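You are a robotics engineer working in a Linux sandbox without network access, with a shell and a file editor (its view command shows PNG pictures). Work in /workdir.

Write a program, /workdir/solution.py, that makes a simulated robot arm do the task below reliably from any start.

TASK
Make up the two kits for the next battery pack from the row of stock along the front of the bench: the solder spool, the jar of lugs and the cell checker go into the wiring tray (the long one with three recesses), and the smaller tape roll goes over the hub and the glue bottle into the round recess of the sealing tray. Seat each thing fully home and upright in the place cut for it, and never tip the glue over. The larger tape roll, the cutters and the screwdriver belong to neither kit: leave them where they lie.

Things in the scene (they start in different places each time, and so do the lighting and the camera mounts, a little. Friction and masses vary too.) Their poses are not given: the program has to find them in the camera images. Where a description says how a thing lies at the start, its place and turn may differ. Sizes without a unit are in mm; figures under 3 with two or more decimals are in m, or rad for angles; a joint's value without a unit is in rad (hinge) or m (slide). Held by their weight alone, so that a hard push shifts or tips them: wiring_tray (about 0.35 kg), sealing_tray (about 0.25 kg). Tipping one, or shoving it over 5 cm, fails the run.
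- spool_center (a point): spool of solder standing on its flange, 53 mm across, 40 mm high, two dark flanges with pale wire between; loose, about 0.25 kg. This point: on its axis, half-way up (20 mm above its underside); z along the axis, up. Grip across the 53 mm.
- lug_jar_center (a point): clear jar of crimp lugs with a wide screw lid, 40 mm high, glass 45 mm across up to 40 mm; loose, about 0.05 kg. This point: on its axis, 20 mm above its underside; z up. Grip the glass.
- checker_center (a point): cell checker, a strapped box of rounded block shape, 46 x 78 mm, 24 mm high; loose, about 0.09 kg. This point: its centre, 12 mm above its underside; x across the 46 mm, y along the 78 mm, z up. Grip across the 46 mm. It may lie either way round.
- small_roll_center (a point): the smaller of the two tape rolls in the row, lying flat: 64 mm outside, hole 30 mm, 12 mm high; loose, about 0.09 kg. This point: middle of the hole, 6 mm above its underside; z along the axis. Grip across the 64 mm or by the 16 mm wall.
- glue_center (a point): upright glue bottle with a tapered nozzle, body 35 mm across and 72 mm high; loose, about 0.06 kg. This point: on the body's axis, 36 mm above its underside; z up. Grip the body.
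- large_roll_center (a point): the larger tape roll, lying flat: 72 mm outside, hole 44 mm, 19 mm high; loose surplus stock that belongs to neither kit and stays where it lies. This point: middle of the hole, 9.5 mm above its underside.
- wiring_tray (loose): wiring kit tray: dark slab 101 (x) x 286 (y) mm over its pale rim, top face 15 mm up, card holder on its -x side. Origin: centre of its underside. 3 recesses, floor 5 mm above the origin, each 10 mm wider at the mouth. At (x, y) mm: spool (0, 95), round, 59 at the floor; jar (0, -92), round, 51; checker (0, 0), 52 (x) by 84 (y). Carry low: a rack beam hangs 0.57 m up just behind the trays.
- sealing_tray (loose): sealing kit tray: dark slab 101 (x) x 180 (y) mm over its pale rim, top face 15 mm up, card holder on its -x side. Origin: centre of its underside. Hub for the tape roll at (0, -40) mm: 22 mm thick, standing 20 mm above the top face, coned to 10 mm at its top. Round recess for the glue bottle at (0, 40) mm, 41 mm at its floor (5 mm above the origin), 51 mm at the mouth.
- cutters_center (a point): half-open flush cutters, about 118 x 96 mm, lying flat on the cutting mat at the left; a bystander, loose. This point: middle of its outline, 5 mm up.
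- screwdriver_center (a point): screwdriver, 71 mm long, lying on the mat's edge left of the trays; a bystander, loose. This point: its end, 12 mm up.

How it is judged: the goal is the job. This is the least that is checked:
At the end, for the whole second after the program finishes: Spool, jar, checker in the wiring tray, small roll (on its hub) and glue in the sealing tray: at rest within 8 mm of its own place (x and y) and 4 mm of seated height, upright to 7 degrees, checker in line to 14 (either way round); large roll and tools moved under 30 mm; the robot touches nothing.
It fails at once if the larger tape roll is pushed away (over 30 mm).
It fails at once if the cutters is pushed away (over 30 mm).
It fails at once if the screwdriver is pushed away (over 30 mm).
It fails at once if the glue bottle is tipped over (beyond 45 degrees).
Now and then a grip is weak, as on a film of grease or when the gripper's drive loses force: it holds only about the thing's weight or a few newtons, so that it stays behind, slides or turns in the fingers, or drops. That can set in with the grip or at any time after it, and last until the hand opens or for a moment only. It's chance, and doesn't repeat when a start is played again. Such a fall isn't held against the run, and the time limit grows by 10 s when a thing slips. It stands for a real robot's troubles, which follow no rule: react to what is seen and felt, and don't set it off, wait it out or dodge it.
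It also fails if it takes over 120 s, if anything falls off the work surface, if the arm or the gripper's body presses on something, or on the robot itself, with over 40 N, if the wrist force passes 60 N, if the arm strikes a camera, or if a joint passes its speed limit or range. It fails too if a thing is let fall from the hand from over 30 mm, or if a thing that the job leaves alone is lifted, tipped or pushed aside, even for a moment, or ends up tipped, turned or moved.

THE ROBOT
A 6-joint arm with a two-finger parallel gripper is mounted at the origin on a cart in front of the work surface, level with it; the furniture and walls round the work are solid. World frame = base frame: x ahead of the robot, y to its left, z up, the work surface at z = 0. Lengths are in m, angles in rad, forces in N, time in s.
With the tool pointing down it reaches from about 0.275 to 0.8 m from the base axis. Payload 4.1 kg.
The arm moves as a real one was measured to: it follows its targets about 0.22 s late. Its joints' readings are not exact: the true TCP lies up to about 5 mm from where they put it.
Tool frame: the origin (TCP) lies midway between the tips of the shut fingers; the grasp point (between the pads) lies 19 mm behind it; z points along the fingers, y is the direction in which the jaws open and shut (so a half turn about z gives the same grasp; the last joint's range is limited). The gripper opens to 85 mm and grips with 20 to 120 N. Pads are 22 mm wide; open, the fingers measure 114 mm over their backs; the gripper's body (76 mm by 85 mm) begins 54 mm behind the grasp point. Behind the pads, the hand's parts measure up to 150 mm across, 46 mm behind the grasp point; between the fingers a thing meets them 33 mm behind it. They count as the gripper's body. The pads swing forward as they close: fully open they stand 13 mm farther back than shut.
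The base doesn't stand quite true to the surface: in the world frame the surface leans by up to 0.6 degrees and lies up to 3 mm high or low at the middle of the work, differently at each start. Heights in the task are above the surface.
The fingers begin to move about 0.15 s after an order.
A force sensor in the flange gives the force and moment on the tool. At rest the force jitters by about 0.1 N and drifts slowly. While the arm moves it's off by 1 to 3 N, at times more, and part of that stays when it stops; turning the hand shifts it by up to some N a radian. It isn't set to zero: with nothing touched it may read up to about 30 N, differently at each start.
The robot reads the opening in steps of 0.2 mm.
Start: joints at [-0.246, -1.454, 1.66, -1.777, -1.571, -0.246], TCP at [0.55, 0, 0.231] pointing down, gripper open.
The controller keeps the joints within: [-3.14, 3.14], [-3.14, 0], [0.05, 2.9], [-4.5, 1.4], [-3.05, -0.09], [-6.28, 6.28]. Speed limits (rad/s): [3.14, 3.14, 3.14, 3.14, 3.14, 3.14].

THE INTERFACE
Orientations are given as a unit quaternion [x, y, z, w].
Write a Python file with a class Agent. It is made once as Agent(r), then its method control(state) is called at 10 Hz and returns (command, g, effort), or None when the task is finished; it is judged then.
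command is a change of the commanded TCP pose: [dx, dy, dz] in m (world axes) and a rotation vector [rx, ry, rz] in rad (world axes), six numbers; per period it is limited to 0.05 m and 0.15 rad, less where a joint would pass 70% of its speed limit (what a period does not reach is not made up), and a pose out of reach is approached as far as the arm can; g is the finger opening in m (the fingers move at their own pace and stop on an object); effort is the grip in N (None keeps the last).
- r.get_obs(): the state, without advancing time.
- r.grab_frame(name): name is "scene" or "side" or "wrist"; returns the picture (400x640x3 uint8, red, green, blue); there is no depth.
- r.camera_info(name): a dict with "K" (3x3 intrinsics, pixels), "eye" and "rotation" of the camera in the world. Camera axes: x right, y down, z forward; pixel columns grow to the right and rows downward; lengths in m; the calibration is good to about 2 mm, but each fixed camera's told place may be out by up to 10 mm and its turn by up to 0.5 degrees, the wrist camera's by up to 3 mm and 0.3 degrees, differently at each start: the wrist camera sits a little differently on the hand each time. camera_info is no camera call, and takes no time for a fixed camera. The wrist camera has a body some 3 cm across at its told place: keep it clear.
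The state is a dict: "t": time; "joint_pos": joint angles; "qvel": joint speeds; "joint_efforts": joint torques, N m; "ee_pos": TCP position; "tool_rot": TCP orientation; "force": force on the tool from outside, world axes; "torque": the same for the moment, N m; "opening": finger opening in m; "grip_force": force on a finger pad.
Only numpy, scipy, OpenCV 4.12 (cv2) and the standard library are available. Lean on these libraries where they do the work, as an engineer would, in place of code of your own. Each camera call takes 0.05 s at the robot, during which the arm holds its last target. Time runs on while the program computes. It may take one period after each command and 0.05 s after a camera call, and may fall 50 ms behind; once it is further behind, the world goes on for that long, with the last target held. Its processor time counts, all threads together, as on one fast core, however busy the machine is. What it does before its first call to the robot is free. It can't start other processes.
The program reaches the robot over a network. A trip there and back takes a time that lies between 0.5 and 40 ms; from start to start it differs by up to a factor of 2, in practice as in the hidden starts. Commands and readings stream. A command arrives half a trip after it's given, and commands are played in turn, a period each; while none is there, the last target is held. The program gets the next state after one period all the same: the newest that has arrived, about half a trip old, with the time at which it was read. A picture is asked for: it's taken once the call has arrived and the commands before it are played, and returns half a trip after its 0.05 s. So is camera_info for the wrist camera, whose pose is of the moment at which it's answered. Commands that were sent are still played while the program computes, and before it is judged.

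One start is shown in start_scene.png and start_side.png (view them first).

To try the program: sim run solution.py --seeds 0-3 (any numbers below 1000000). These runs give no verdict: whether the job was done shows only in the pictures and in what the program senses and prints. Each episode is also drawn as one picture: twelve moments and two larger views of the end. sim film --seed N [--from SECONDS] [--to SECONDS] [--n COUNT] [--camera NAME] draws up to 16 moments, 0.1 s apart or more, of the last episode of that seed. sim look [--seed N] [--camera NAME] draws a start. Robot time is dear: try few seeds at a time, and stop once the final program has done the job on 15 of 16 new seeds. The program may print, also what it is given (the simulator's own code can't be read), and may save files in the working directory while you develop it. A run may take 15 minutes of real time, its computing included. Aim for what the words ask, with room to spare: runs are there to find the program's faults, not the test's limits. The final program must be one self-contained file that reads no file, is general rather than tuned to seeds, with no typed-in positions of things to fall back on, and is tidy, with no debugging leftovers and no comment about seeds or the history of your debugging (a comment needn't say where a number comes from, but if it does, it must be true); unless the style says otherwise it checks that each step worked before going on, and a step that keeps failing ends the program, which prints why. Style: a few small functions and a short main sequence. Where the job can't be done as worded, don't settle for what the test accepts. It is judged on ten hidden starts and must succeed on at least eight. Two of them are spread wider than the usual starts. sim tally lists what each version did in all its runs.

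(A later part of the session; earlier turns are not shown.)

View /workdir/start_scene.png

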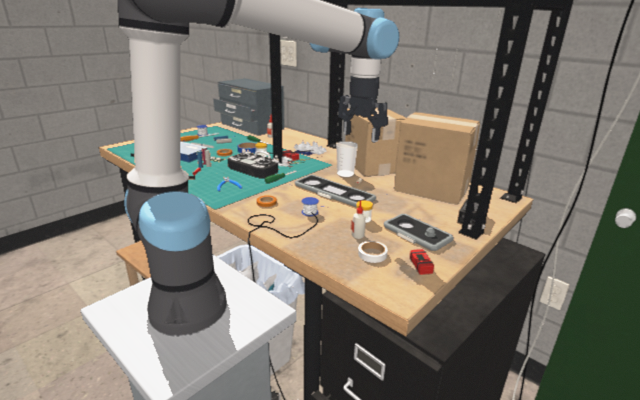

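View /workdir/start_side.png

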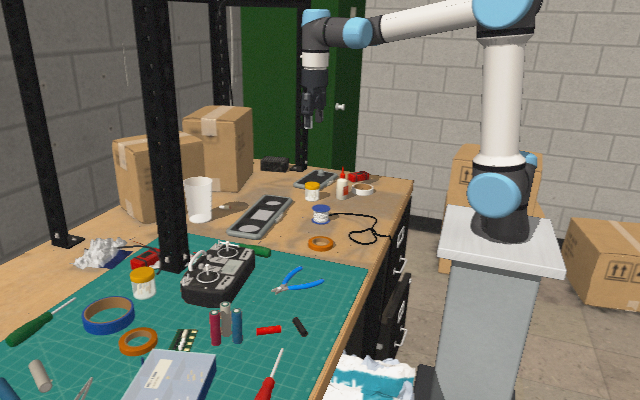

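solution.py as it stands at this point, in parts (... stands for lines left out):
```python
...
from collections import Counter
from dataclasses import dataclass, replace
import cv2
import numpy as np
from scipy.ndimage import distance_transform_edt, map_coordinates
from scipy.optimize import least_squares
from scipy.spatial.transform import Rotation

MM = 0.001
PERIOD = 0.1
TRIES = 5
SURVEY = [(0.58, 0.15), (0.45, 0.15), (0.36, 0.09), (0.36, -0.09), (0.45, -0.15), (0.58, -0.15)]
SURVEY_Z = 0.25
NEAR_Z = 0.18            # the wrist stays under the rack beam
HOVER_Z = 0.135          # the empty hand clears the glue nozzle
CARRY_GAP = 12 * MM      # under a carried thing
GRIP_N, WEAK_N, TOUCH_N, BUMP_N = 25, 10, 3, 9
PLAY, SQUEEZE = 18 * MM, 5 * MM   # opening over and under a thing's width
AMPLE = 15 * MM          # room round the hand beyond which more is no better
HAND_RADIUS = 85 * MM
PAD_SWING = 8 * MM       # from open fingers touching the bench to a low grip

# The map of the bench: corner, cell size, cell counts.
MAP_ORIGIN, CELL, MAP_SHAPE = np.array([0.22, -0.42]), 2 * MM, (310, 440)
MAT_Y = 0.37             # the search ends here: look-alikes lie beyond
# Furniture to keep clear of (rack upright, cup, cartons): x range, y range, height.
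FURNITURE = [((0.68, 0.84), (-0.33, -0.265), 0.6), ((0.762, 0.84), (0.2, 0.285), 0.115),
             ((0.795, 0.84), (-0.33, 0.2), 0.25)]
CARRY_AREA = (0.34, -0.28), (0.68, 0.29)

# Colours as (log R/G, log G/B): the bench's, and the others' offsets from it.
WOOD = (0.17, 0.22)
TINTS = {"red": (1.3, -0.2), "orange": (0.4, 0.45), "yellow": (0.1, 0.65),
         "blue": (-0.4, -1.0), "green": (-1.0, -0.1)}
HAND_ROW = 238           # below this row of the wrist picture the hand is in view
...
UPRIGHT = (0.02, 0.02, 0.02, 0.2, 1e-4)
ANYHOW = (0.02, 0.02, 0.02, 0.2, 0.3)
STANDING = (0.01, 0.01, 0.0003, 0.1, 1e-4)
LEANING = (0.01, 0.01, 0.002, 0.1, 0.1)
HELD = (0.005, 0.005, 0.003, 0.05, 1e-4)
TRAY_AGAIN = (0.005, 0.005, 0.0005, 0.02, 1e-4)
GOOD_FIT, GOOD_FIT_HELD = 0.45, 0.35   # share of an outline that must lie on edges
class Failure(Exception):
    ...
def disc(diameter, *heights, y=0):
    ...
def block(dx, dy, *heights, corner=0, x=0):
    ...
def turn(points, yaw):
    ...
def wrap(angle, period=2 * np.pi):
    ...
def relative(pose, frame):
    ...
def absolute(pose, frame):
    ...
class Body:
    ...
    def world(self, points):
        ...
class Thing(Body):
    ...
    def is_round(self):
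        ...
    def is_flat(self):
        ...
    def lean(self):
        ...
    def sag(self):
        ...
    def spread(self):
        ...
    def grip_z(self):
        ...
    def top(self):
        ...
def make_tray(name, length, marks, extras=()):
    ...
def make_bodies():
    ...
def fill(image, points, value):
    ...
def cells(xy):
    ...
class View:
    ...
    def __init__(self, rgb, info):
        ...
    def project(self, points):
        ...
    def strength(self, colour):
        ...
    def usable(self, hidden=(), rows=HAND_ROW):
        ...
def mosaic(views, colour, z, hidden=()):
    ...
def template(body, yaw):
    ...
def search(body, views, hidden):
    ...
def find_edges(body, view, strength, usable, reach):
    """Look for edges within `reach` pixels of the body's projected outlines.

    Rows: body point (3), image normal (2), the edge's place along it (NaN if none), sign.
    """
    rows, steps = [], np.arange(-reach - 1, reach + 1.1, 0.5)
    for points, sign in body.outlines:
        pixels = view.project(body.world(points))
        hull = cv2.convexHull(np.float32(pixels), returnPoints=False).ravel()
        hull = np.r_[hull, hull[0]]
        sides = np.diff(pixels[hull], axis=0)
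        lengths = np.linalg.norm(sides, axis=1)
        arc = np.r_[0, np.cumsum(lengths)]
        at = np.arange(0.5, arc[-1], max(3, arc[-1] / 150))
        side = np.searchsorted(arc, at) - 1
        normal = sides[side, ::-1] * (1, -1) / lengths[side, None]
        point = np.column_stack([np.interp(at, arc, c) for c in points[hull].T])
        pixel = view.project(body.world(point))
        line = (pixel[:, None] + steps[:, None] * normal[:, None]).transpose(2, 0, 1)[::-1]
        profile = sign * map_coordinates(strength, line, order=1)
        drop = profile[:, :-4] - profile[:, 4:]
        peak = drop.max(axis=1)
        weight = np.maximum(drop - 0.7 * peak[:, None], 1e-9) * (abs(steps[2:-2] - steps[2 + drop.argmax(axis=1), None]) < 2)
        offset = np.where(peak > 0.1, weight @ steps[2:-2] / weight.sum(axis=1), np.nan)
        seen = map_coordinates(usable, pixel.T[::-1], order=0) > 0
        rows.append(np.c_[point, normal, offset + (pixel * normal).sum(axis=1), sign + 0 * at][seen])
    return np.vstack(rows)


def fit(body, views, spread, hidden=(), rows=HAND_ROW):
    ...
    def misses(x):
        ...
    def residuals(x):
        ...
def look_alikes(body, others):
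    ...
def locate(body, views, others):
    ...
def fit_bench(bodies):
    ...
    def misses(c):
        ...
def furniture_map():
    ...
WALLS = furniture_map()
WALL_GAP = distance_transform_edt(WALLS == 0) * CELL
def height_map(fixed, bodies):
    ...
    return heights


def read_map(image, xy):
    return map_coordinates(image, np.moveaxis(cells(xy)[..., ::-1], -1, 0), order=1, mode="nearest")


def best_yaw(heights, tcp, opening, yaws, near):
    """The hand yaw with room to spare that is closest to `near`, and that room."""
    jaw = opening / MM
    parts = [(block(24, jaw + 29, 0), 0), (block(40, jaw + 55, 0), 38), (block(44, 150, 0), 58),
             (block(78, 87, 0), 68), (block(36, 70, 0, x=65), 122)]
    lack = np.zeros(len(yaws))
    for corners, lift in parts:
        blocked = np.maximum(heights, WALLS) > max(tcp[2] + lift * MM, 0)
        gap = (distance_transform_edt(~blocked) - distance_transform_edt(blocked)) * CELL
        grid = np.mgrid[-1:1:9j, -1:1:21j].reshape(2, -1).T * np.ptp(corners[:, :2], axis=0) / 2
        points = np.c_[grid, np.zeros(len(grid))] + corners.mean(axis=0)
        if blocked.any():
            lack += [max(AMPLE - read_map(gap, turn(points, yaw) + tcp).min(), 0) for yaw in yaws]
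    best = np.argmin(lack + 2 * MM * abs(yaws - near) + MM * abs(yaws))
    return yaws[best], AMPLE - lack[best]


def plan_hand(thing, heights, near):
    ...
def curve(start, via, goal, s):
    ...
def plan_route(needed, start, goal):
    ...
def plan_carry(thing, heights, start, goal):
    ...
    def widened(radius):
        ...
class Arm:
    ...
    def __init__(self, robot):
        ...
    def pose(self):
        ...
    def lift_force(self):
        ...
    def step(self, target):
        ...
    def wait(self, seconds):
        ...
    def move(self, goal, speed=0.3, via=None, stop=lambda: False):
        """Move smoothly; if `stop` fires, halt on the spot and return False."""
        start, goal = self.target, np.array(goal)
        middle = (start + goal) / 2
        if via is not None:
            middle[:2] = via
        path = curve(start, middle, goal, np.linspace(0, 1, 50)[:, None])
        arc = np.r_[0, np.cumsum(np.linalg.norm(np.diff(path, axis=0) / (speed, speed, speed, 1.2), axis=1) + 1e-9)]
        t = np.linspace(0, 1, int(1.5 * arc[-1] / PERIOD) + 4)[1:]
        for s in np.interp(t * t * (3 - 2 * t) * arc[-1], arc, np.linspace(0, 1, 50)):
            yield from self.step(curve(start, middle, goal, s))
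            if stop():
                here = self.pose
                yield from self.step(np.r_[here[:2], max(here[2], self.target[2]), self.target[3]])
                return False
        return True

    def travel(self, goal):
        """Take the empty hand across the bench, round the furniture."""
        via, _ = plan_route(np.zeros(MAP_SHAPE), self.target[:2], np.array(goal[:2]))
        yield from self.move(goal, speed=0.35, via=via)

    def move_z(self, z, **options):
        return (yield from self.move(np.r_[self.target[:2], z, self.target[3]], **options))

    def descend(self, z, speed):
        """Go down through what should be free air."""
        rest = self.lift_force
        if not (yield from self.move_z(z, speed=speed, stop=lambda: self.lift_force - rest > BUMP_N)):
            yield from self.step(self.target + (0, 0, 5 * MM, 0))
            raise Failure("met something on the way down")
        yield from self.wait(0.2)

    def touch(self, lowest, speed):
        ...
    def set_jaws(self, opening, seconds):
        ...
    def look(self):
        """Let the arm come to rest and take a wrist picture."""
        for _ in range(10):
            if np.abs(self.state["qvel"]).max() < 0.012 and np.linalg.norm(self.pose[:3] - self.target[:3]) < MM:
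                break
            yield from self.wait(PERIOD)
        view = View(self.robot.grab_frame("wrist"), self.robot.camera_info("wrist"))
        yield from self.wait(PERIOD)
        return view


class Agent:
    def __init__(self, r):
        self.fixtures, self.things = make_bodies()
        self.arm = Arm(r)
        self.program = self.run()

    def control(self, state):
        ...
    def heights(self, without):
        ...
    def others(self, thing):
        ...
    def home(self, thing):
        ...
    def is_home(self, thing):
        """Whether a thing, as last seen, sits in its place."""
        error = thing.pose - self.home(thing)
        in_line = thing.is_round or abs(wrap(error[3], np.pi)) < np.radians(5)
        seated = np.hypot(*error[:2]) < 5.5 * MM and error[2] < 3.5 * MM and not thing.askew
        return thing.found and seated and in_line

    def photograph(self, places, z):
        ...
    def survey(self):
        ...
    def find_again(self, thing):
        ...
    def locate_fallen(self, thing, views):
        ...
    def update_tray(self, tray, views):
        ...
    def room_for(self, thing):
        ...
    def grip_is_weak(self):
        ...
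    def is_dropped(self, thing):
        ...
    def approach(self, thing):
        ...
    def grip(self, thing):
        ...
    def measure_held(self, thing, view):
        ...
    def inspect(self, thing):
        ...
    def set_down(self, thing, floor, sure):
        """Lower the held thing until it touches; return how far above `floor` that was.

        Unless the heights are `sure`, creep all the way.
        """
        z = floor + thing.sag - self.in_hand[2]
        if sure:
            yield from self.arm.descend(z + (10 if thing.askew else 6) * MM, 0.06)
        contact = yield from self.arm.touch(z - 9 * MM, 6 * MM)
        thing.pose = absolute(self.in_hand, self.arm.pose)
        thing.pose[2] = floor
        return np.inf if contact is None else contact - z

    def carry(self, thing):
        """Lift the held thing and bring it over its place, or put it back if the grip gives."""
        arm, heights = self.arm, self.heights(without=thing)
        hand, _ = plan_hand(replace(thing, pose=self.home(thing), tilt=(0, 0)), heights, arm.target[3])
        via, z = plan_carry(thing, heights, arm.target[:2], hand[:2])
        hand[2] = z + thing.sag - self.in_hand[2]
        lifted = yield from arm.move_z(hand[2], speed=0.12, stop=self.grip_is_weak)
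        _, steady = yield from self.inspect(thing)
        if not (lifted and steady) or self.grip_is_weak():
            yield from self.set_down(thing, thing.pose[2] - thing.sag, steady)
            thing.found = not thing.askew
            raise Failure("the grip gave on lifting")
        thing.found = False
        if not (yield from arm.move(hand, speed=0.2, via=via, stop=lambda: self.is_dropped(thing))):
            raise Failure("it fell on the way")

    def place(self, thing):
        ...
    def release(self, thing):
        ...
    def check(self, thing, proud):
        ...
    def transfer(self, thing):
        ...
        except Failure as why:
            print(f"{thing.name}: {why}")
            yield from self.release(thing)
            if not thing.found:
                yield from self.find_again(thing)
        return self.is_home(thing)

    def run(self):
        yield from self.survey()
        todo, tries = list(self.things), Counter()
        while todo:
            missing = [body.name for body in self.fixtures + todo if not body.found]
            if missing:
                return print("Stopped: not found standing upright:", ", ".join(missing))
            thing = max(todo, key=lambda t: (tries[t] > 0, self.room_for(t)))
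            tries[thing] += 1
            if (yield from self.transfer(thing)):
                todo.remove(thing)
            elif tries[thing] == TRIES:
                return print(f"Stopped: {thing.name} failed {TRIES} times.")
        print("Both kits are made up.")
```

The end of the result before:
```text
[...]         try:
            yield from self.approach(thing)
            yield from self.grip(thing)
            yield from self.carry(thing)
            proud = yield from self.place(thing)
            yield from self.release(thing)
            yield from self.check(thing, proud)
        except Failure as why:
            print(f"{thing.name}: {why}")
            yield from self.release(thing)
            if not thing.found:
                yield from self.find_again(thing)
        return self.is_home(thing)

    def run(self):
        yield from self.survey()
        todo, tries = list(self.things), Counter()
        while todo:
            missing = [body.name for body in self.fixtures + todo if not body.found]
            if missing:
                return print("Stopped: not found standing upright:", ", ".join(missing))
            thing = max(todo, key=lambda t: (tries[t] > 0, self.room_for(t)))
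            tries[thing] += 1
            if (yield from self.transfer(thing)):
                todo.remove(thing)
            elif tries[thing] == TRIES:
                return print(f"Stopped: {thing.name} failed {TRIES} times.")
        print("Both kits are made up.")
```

```bash
cd /workdir; python3 - <<'E'
s=open('solution.py').read()
def rep(a,b,n=1):
    global s
    assert a in s,a
    s=s.replace(a,b)
def between(a,b,new):
    global s
    i=s.index(a); j=s.index(b,i) if b else len(s); s=s[:i]+new+s[j:]
rep("HOVER_Z = 0.135 ","HOVER_Z = 0.14  ")
between("    def descend(","    def touch",'''    def descend(self, z, speed, abort=lambda: False):
        """Go down through what should be free air."""
        rest = self.lift_force
        if not (yield from self.move_z(z, speed=speed,
                                       stop=lambda: abort() or self.lift_force - rest > BUMP_N)):
            yield from self.step(self.target + (0, 0, 5 * MM, 0))
            raise Failure("a bump or a drop on the way down")
        yield from self.wait(0.2)

''')
rep("yield from self.arm.descend(z + (10 if thing.askew else 6) * MM, 0.06)","margin = 10 * MM if thing.askew else 6 * MM\n            yield from self.arm.descend(z + margin, 0.06, abort=lambda: self.is_dropped(thing))")
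rep("np.pi)) < np.radians(5)","np.pi)) < np.radians(3)")
rep('''        self.arm = Arm(r)
''','''        self.arm = Arm(r)
        self.bench = self.mat = None            # from the survey
        self.in_hand = self.last_seen = None    # the held thing's pose in the hand's frame
''')
between("    def run(self)",None,'''    def run(self):
        yield from self.survey()
        for body in self.fixtures:
            if not body.found:
                return print(f"Stopped: cannot find the {body.name}.")
        todo, tries = list(self.things), Counter()
        while todo:
            thing = max(todo, key=lambda t: (tries[t] > 0, self.room_for(t)))
            tries[thing] += 1
            if (yield from self.transfer(thing)):
                todo.remove(thing)
            elif not thing.found:
                return print(f"Stopped: the {thing.name} is out of sight or on its side.")
            elif tries[thing] == TRIES:
                return print(f"Stopped: the {thing.name} failed {TRIES} times.")
        print("Both kits are made up.")
''')
rep("        arc = np.r_[0, np.cumsum(np.linalg.norm(np.diff(path, axis=0) / (speed, speed, speed, 1.2), axis=1) + 1e-9)]\n","        seconds = np.linalg.norm(np.diff(path, axis=0) / (speed, speed, speed, TURN_SPEED), axis=1)\n        arc = np.r_[0, np.cumsum(seconds + 1e-9)]\n")
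rep("CARRY_GAP =","TURN_SPEED = 1.2\nCARRY_GAP =")
rep("            if np.abs(self.state[\"qvel\"]).max() < 0.012 and np.linalg.norm(self.pose[:3] - self.target[:3]) < MM:","            arrived = np.linalg.norm(self.pose[:3] - self.target[:3]) < MM\n            if arrived and np.abs(self.state[\"qvel\"]).max() < 0.012:")
rep("        weight = np.maximum(drop - 0.7 * peak[:, None], 1e-9) * (abs(steps[2:-2] - steps[2 + drop.argmax(axis=1), None]) < 2)","        near_peak = abs(steps[2:-2] - steps[2 + drop.argmax(axis=1), None]) < 2\n        weight = np.maximum(drop - 0.7 * peak[:, None], 1e-9) * near_peak")
rep("sign + 0 * at]","np.full(len(at), sign)]")
rep("CARRY_AREA = (0.34, -0.28), (0.68, 0.29)","CARRY_AREA = (0.34, -0.28), (0.68, 0.29)   # routes keep away from the bench's edges")
rep('''    jaw = opening / MM
''','''    jaw = opening / MM
    # Fingers, knuckles, linkage, body and camera: outline, and mm above the finger tips.
''')
rep("def best_yaw(heights, tcp,","def best_yaw(heights, tips,"); rep("tcp[2] + lift","tips[2] + lift"); rep("yaw) + tcp)","yaw) + tips)")
rep("        hand, _ = plan_hand(replace(thing, pose=self.home(thing), tilt=(0, 0)), heights, arm.target[3])","        seated = replace(thing, pose=self.home(thing), tilt=(0, 0))\n        hand, _ = plan_hand(seated, heights, arm.target[3])")
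open('solution.py','w').write(s)
E
sed -n '/^def template/,/^def plan_route/p' solution.py; sim run solution.py --seeds 100-103
```

```text
def template(body, yaw):
    """Zero-mean picture of the body from above, at map scale."""
    half = int(np.linalg.norm(body.outlines[0][0][:, :2], axis=1).max() / CELL) + 6
    image, mask = np.zeros((2, 2 * half + 1, 2 * half + 1), np.float32)
    parts = [(turn(points, yaw)[:, 1::-1] / CELL + half, sign) for points, sign in body.outlines]
    fill(mask, parts[0][0], 1)
    mask = cv2.dilate(mask, cv2.getStructuringElement(cv2.MORPH_ELLIPSE, (9, 9)))
    image[:] = -parts[0][1]
    for points, sign in parts:
        fill(image, points, sign)
    return (image - image[mask > 0].mean()) * mask


def search(body, views, hidden):
    """The pose on the bench at which the body's template matches best."""
    image = mosaic(views, body.colour, body.outlines[0][0][:, 2].max(), hidden)
    last = int((MAT_Y - MAP_ORIGIN[1]) / CELL)
    matches = []
    for yaw in body.yaws:
        _, score, _, cell = cv2.minMaxLoc(cv2.filter2D(image, -1, template(body, yaw))[:, :last])
        matches.append((score, *(MAP_ORIGIN + CELL * np.array(cell[::-1])), 0, yaw))
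    return np.array(max(matches)[1:])


def find_edges(body, view, strength, usable, reach):
    """Look for edges within `reach` pixels of the body's projected outlines.

    Rows: body point (3), image normal (2), the edge's place along it (NaN if none), sign.
    """
    rows, steps = [], np.arange(-reach - 1, reach + 1.1, 0.5)
    for points, sign in body.outlines:
        pixels = view.project(body.world(points))
        hull = cv2.convexHull(np.float32(pixels), returnPoints=False).ravel()
        hull = np.r_[hull, hull[0]]
        sides = np.diff(pixels[hull], axis=0)
        lengths = np.linalg.norm(sides, axis=1)
        arc = np.r_[0, np.cumsum(lengths)]
        at = np.arange(0.5, arc[-1], max(3, arc[-1] / 150))
        side = np.searchsorted(arc, at) - 1
        normal = sides[side, ::-1] * (1, -1) / lengths[side, None]
        point = np.column_stack([np.interp(at, arc, c) for c in points[hull].T])
        pixel = view.project(body.world(point))
        line = (pixel[:, None] + steps[:, None] * normal[:, None]).transpose(2, 0, 1)[::-1]
        profile = sign * map_coordinates(strength, line, order=1)
        drop = profile[:, :-4] - profile[:, 4:]
        peak = drop.max(axis=1)
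        near_peak = abs(steps[2:-2] - steps[2 + drop.argmax(axis=1), None]) < 2
        weight = np.maximum(drop - 0.7 * peak[:, None], 1e-9) * near_peak
        offset = np.where(peak > 0.1, weight @ steps[2:-2] / weight.sum(axis=1), np.nan)
        seen = map_coordinates(usable, pixel.T[::-1], order=0) > 0
        rows.append(np.c_[point, normal, offset + (pixel * normal).sum(axis=1), np.full(len(at), sign)][seen])
    return np.vstack(rows)


def fit(body, views, spread, hidden=(), rows=HAND_ROW):
    """Refine the body's pose; return the share of its outline that lies on edges.

    Blur shifts colour edges by about a pixel: that shift is fitted as well.
    """
    guess = prior = np.r_[body.pose, body.tilt, 0 if body.colour == "pale" else -0.8]
    spread = np.r_[spread, spread[-1], 0.3]
    images = [(view.strength(body.colour), view.usable(hidden, rows)) for view in views]

    def misses(x):
        body.pose, body.tilt = x[:4].copy(), x[4:6].copy()
        return np.concatenate([(view.project(body.world(e[:, :3])) * e[:, 3:5]).sum(axis=1)
                               - e[:, 5] + x[6] * e[:, 6] for view, e in zip(views, edges)])

    def residuals(x):
        miss = np.nan_to_num(misses(x))
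        return np.r_[miss / np.hypot(1, 3 * miss / reach), 1.5 * (x - prior) / spread]

    for reach in (14, 14, 8, 4, 3):
        edges = [find_edges(body, view, *image, reach) for view, image in zip(views, images)]
        guess = least_squares(residuals, guess, x_scale=spread, max_nfev=12, ftol=1e-4).x
        on_edge = abs(misses(guess)) < 1.5
    return on_edge.sum() / max(len(on_edge), 20)


def look_alikes(body, others):
    return [other for other in others if other.colour == body.colour]


def locate(body, views, others):
    """Find an upright body anywhere in the views, passing over others of its colour."""
    hidden = look_alikes(body, others)
    body.pose, body.tilt = search(body, views, hidden), (0, 0)
    quality = fit(body, views, UPRIGHT, hidden)
    body.found = quality > GOOD_FIT
    return quality


def fit_bench(bodies):
    """Height of the bench as a function of x and y, from the bodies standing on it."""
    poses = np.array([body.pose for body in bodies])

    def misses(c):
        return np.r_[poses[:, :2] @ c[:2] + c[2] - poses[:, 2], 0.03 * c[:2]]

    c = least_squares(misses, np.zeros(3), loss="soft_l1", f_scale=MM).x
    return lambda point: point[:2] @ c[:2] + c[2]


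# ------------------------------------------------------------------ planning

def furniture_map():
    heights = np.zeros(MAP_SHAPE, np.float32)
    for xs, ys, top in FURNITURE:
        fill(heights, cells([(x, y) for x in xs for y in ys]), top)
    return heights


WALLS = furniture_map()
WALL_GAP = distance_transform_edt(WALLS == 0) * CELL


def height_map(fixed, bodies):
    """Height of everything on the bench, cell by cell."""
    heights = fixed.copy()
    for body in bodies:
        for solid in body.solids:
            points, layer = body.world(solid), np.zeros_like(heights)
            fill(layer, cells(points), points[:, 2].max())
            np.maximum(heights, layer, out=heights)
    return heights


def read_map(image, xy):
    return map_coordinates(image, np.moveaxis(cells(xy)[..., ::-1], -1, 0), order=1, mode="nearest")


def best_yaw(heights, tips, opening, yaws, near):
    """The hand yaw with room to spare that is closest to `near`, and that room."""
    jaw = opening / MM
    # Fingers, knuckles, linkage, body and camera: outline, and mm above the finger tips.
    parts = [(block(24, jaw + 29, 0), 0), (block(40, jaw + 55, 0), 38), (block(44, 150, 0), 58),
             (block(78, 87, 0), 68), (block(36, 70, 0, x=65), 122)]
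    lack = np.zeros(len(yaws))
    for corners, lift in parts:
        blocked = np.maximum(heights, WALLS) > max(tips[2] + lift * MM, 0)
        gap = (distance_transform_edt(~blocked) - distance_transform_edt(blocked)) * CELL
        grid = np.mgrid[-1:1:9j, -1:1:21j].reshape(2, -1).T * np.ptp(corners[:, :2], axis=0) / 2
        points = np.c_[grid, np.zeros(len(grid))] + corners.mean(axis=0)
        if blocked.any():
            lack += [max(AMPLE - read_map(gap, turn(points, yaw) + tips).min(), 0) for yaw in yaws]
    best = np.argmin(lack + 2 * MM * abs(yaws - near) + MM * abs(yaws))
    return yaws[best], AMPLE - lack[best]


def plan_hand(thing, heights, near):
    """Hand pose for gripping a thing, and the room round the hand."""
    yaws = np.radians(np.arange(-100, 101, 10))
    if not thing.is_round:
        yaws = wrap(thing.pose[3] + np.array([-0.5, 0.5]) * np.pi)
    elif thing.lean > np.radians(10) and not thing.is_flat:
        # Only across its lean does a round thing offer the pads parallel sides.
        x, y, _ = thing.world((0, 0, 1)) - thing.pose[:3]
        yaws = wrap(np.arctan2(y, x) + np.radians([-20, -10, 0, 10, 20]), np.pi)
    deeper = thing.lean * thing.width / 4
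    x, y, _ = thing.world((0, 0, thing.tips_z + 8 * MM))
    z = thing.pose[2] - deeper
    yaw, room = best_yaw(heights, (x, y, z + thing.tips_z - 2 * MM), thing.width + PLAY, yaws, near)
    return np.array([x, y, z + thing.grip_z, yaw]), room


def curve(start, via, goal, s):
    return (1 - s) ** 2 * start + 2 * s * (1 - s) * via + s ** 2 * goal


def plan_route(needed, start, goal):
seed 100: ran (94.92 s, 2.12 s of it while the program computed)
  peaks (forces smoothed over 0.04 s; joint_speed as a share of its limit): {'wrist_N': 12.03, 'joint_speed': 0.3}
  printed:
    jar: it may not be seated
    Both kits are made up.
seed 101: ran (83.2 s, 2.39 s of it while the program computed)
  peaks (forces smoothed over 0.04 s; joint_speed as a share of its limit): {'wrist_N': 20.39, 'joint_speed': 0.38}
  printed:
    Both kits are made up.
seed 102: ran (85.27 s, 2.86 s of it while the program computed)
  peaks (forces smoothed over 0.04 s; joint_speed as a share of its limit): {'wrist_N': 10.43, 'joint_speed': 0.37}
  printed:
    Both kits are made up.
seed 103: ran (88.25 s, 2.27 s of it while the program computed)
  peaks (forces smoothed over 0.04 s; joint_speed as a share of its limit): {'wrist_N': 14.1, 'joint_speed': 0.23}
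  printed:
    Both kits are made up.
seed 100 drawn, picture: /workdir/pics/film_26_100.png
seed 101 drawn, picture: /workdir/pics/film_26_101.png
seed 102 drawn, picture: /workdir/pics/film_26_102.png
seed 103 drawn, picture: /workdir/pics/film_26_103.png
4 run
```

```bash
cd /workdir; cat > ends.py <<'E'
import cv2,numpy as np,sys,glob
ims=[]
for s in sys.argv[1:]:
    f=max(glob.glob(f'pics/film_*_{s}.png'),key=lambda f:int(f.split('_')[1])); im=cv2.imread(f)[675:]
    side=cv2.resize(im[150:320,760:1000],(635,450),interpolation=cv2.INTER_CUBIC)
    ims.append(cv2.putText(np.hstack([im[:,:600],side]),s,(5,440),0,1,(0,255,0),2))
cv2.imwrite('m.png',cv2.resize(np.vstack([np.hstack(ims[i:i+2]) for i in range(0,len(ims),2)]),None,fx=.8,fy=.8,interpolation=cv2.INTER_AREA))
E
python3 ends.py 100 101 102 103
```

View /workdir/m.png

View /workdir/pics/film_26_100.png

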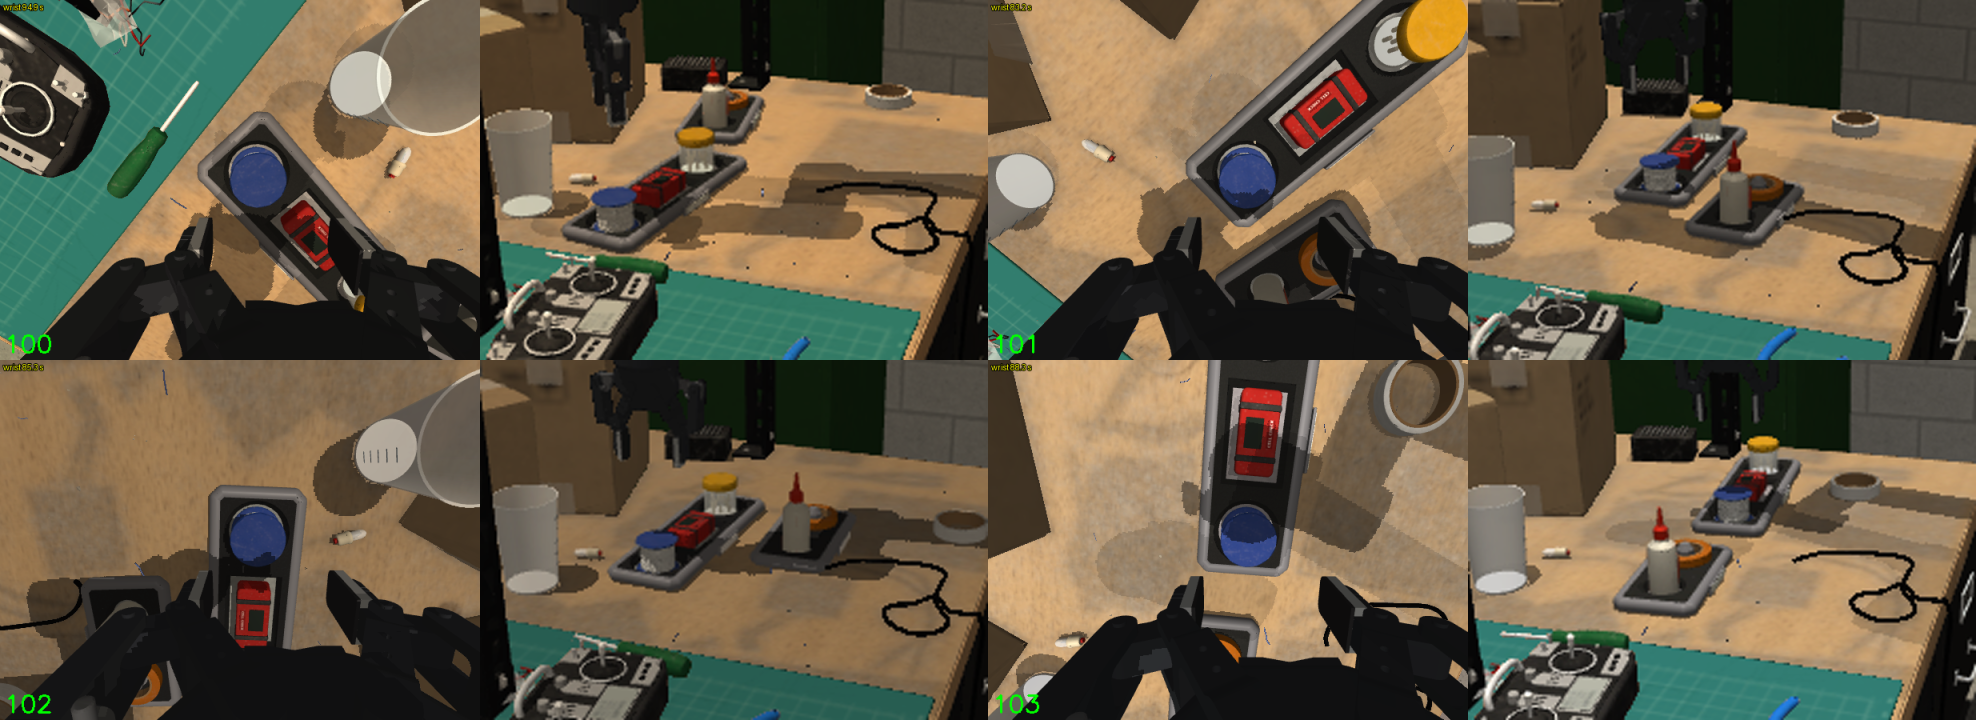

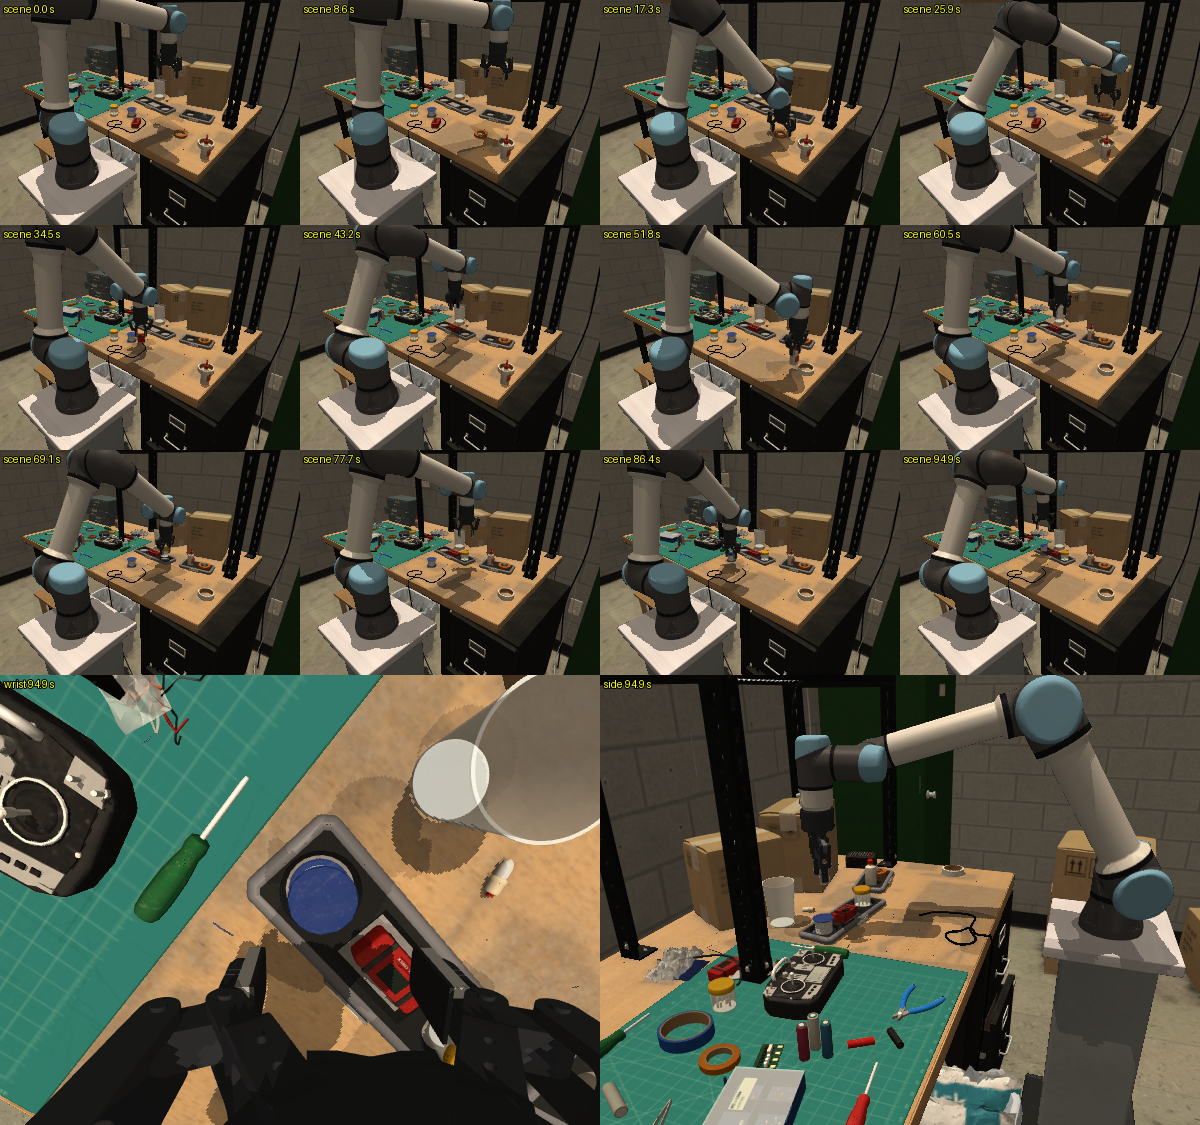

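```bash
cd /workdir; sim run solution.py --seeds 104-109 | grep -v drawn; python3 ends.py 104 105 106 107 108 109
```

View /workdir/m.png

```text
seed 104: ran (87.58 s, 2.44 s of it while the program computed)
  peaks (forces smoothed over 0.04 s; joint_speed as a share of its limit): {'wrist_N': 14.14, 'joint_speed': 0.33}
  printed:
    Both kits are made up.
seed 105: ran (86.37 s, 2.63 s of it while the program computed)
  peaks (forces smoothed over 0.04 s; joint_speed as a share of its limit): {'wrist_N': 17.27, 'joint_speed': 0.34}
  printed:
    Both kits are made up.
seed 106: ran (85.59 s, 2.45 s of it while the program computed)
  peaks (forces smoothed over 0.04 s; joint_speed as a share of its limit): {'wrist_N': 14.97, 'joint_speed': 0.33}
  printed:
    Both kits are made up.
seed 107: ran (92.38 s, 2.37 s of it while the program computed)
  peaks (forces smoothed over 0.04 s; joint_speed as a share of its limit): {'wrist_N': 16.67, 'joint_speed': 0.25}
  printed:
    spool: the grip is weak
    Both kits are made up.
seed 108: ran (85.0 s, 2.33 s of it while the program computed)
  peaks (forces smoothed over 0.04 s; joint_speed as a share of its limit): {'wrist_N': 11.95, 'joint_speed': 0.25}
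  printed:
    Both kits are made up.
seed 109: ran (89.07 s, 2.52 s of it while the program computed)
  peaks (forces smoothed over 0.04 s; joint_speed as a share of its limit): {'wrist_N': 17.6, 'joint_speed': 0.29}
  printed:
    Both kits are made up.
6 run
```

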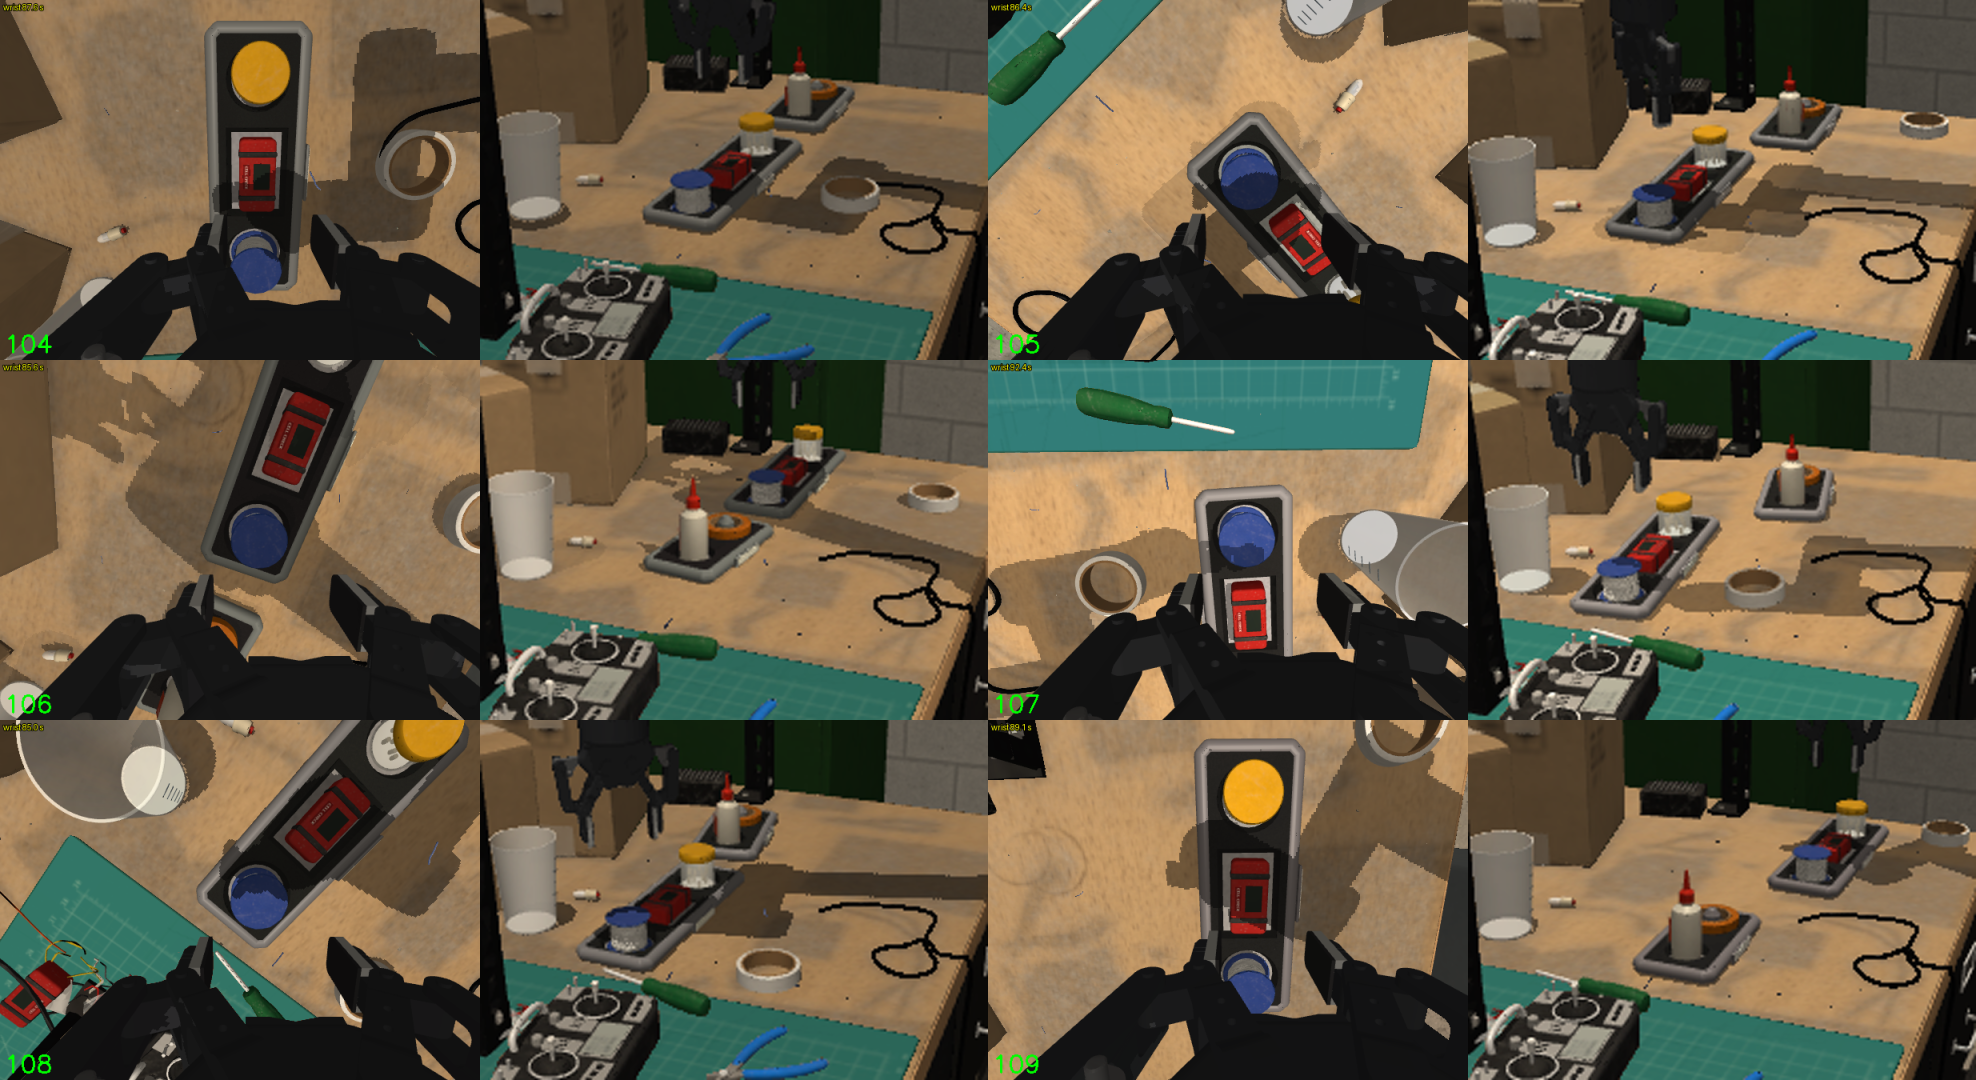

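```bash
cd /workdir; sim run solution.py --seeds 110-115 | grep -v drawn; python3 ends.py 110 111 112 113 114 115; sim tally | tail -30
```

View /workdir/m.png

```text
seed 110: ran (94.38 s, 2.4 s of it while the program computed)
  peaks (forces smoothed over 0.04 s; joint_speed as a share of its limit): {'wrist_N': 10.25, 'joint_speed': 0.25}
  printed:
    jar: it may not be seated
    Both kits are made up.
seed 111: ran (84.3 s, 2.66 s of it while the program computed)
  peaks (forces smoothed over 0.04 s; joint_speed as a share of its limit): {'wrist_N': 14.94, 'joint_speed': 0.26}
  printed:
    Both kits are made up.
seed 112: ran (95.62 s, 2.51 s of it while the program computed)
  peaks (forces smoothed over 0.04 s; joint_speed as a share of its limit): {'wrist_N': 11.85, 'joint_speed': 0.3}
  printed:
    glue: it may not be seated
    Both kits are made up.
seed 113: ran (87.18 s, 2.29 s of it while the program computed)
  peaks (forces smoothed over 0.04 s; joint_speed as a share of its limit): {'wrist_N': 14.61, 'joint_speed': 0.24}
  printed:
    Both kits are made up.
seed 114: ran (90.58 s, 2.82 s of it while the program computed)
  peaks (forces smoothed over 0.04 s; joint_speed as a share of its limit): {'wrist_N': 15.67, 'joint_speed': 0.33}
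  printed:
    Both kits are made up.
seed 115: ran (87.78 s, 2.56 s of it while the program computed)
  peaks (forces smoothed over 0.04 s; joint_speed as a share of its limit): {'wrist_N': 13.02, 'joint_speed': 0.27}
  printed:
    Both kits are made up.
6 run
version 1, probe.py: 1 runs, on seeds 0; peak wrist force 1 N, highest fall 0 mm, largest shift of a thing to be left alone 0 mm
version 2, probe2.py: 1 runs, on seeds 0; peak wrist force 60 N, highest fall 0 mm, largest shift of a thing to be left alone 0 mm
version 3, probe2.py: 1 runs, on seeds 0; peak wrist force 23 N, highest fall 0 mm, largest shift of a thing to be left alone 0 mm
version 4, probe3.py: 9 runs, on seeds 1-9; peak wrist force 1 N, highest fall 0 mm, largest shift of a thing to be left alone 0 mm
version 5, dev.py: 1 runs, on seeds 0; peak wrist force 22 N, highest fall 14 mm, largest shift of a thing to be left alone 0 mm
version 6, dev.py: 4 runs, on seeds 1-4; peak wrist force 48 N, highest fall 0 mm, largest shift of a thing to be left alone 0 mm
version 7, devA.py: 1 runs, on seeds 8; peak wrist force 13 N, highest fall 1 mm, largest shift of a thing to be left alone 0 mm
version 8, devB.py: 1 runs, on seeds 6; peak wrist force 17 N, highest fall 1 mm, largest shift of a thing to be left alone 0 mm
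version 9, devB.py: 1 runs, on seeds 7; peak wrist force 16 N, highest fall 2 mm, largest shift of a thing to be left alone 0 mm
version 10, devA.py: 1 runs, on seeds 5; peak wrist force 19 N, highest fall 2 mm, largest shift of a thing to be left alone 0 mm
version 11, devA.py: 1 runs, on seeds 9; peak wrist force 15 N, highest fall 2 mm, largest shift of a thing to be left alone 0 mm
version 12, solution.py as it stands: 16 runs, on seeds 100-115; peak wrist force 20 N, highest fall 0 mm, largest shift of a thing to be left alone 0 mm
```

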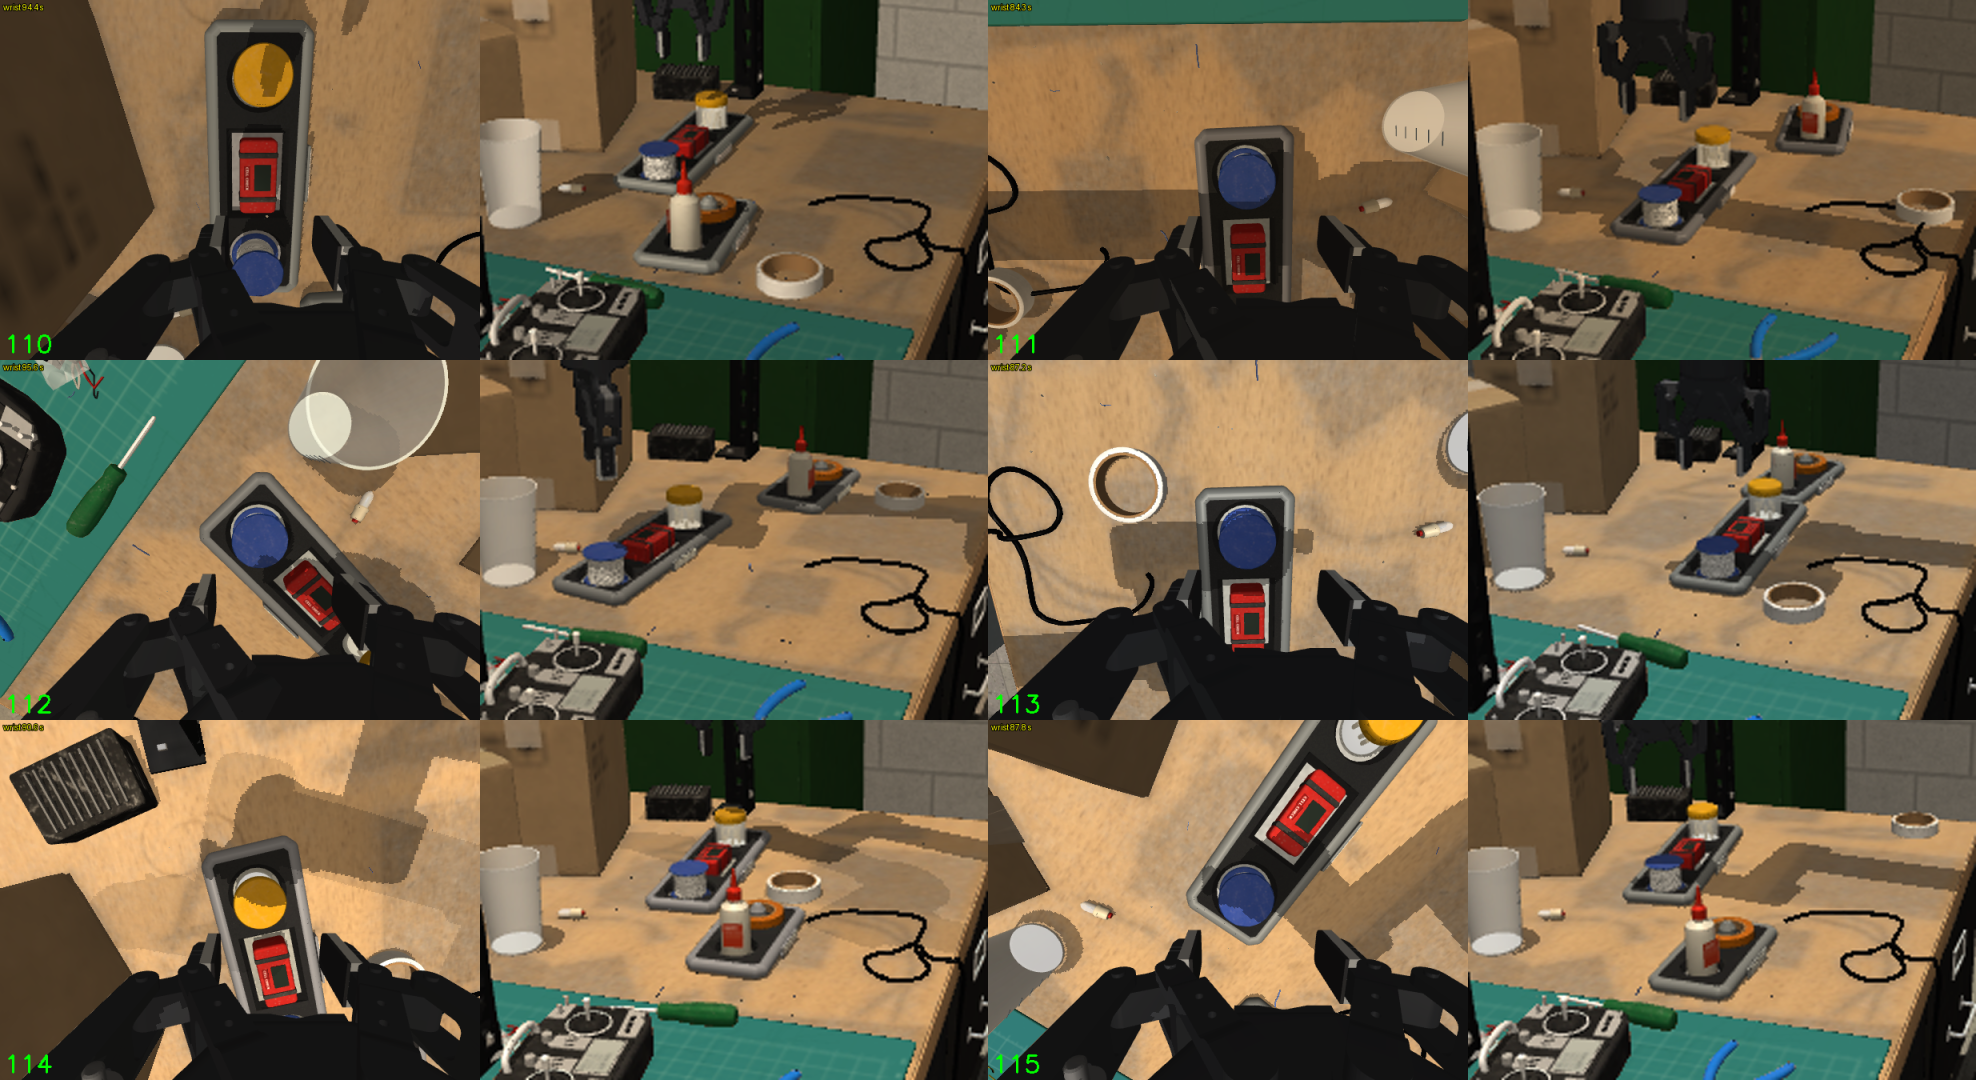

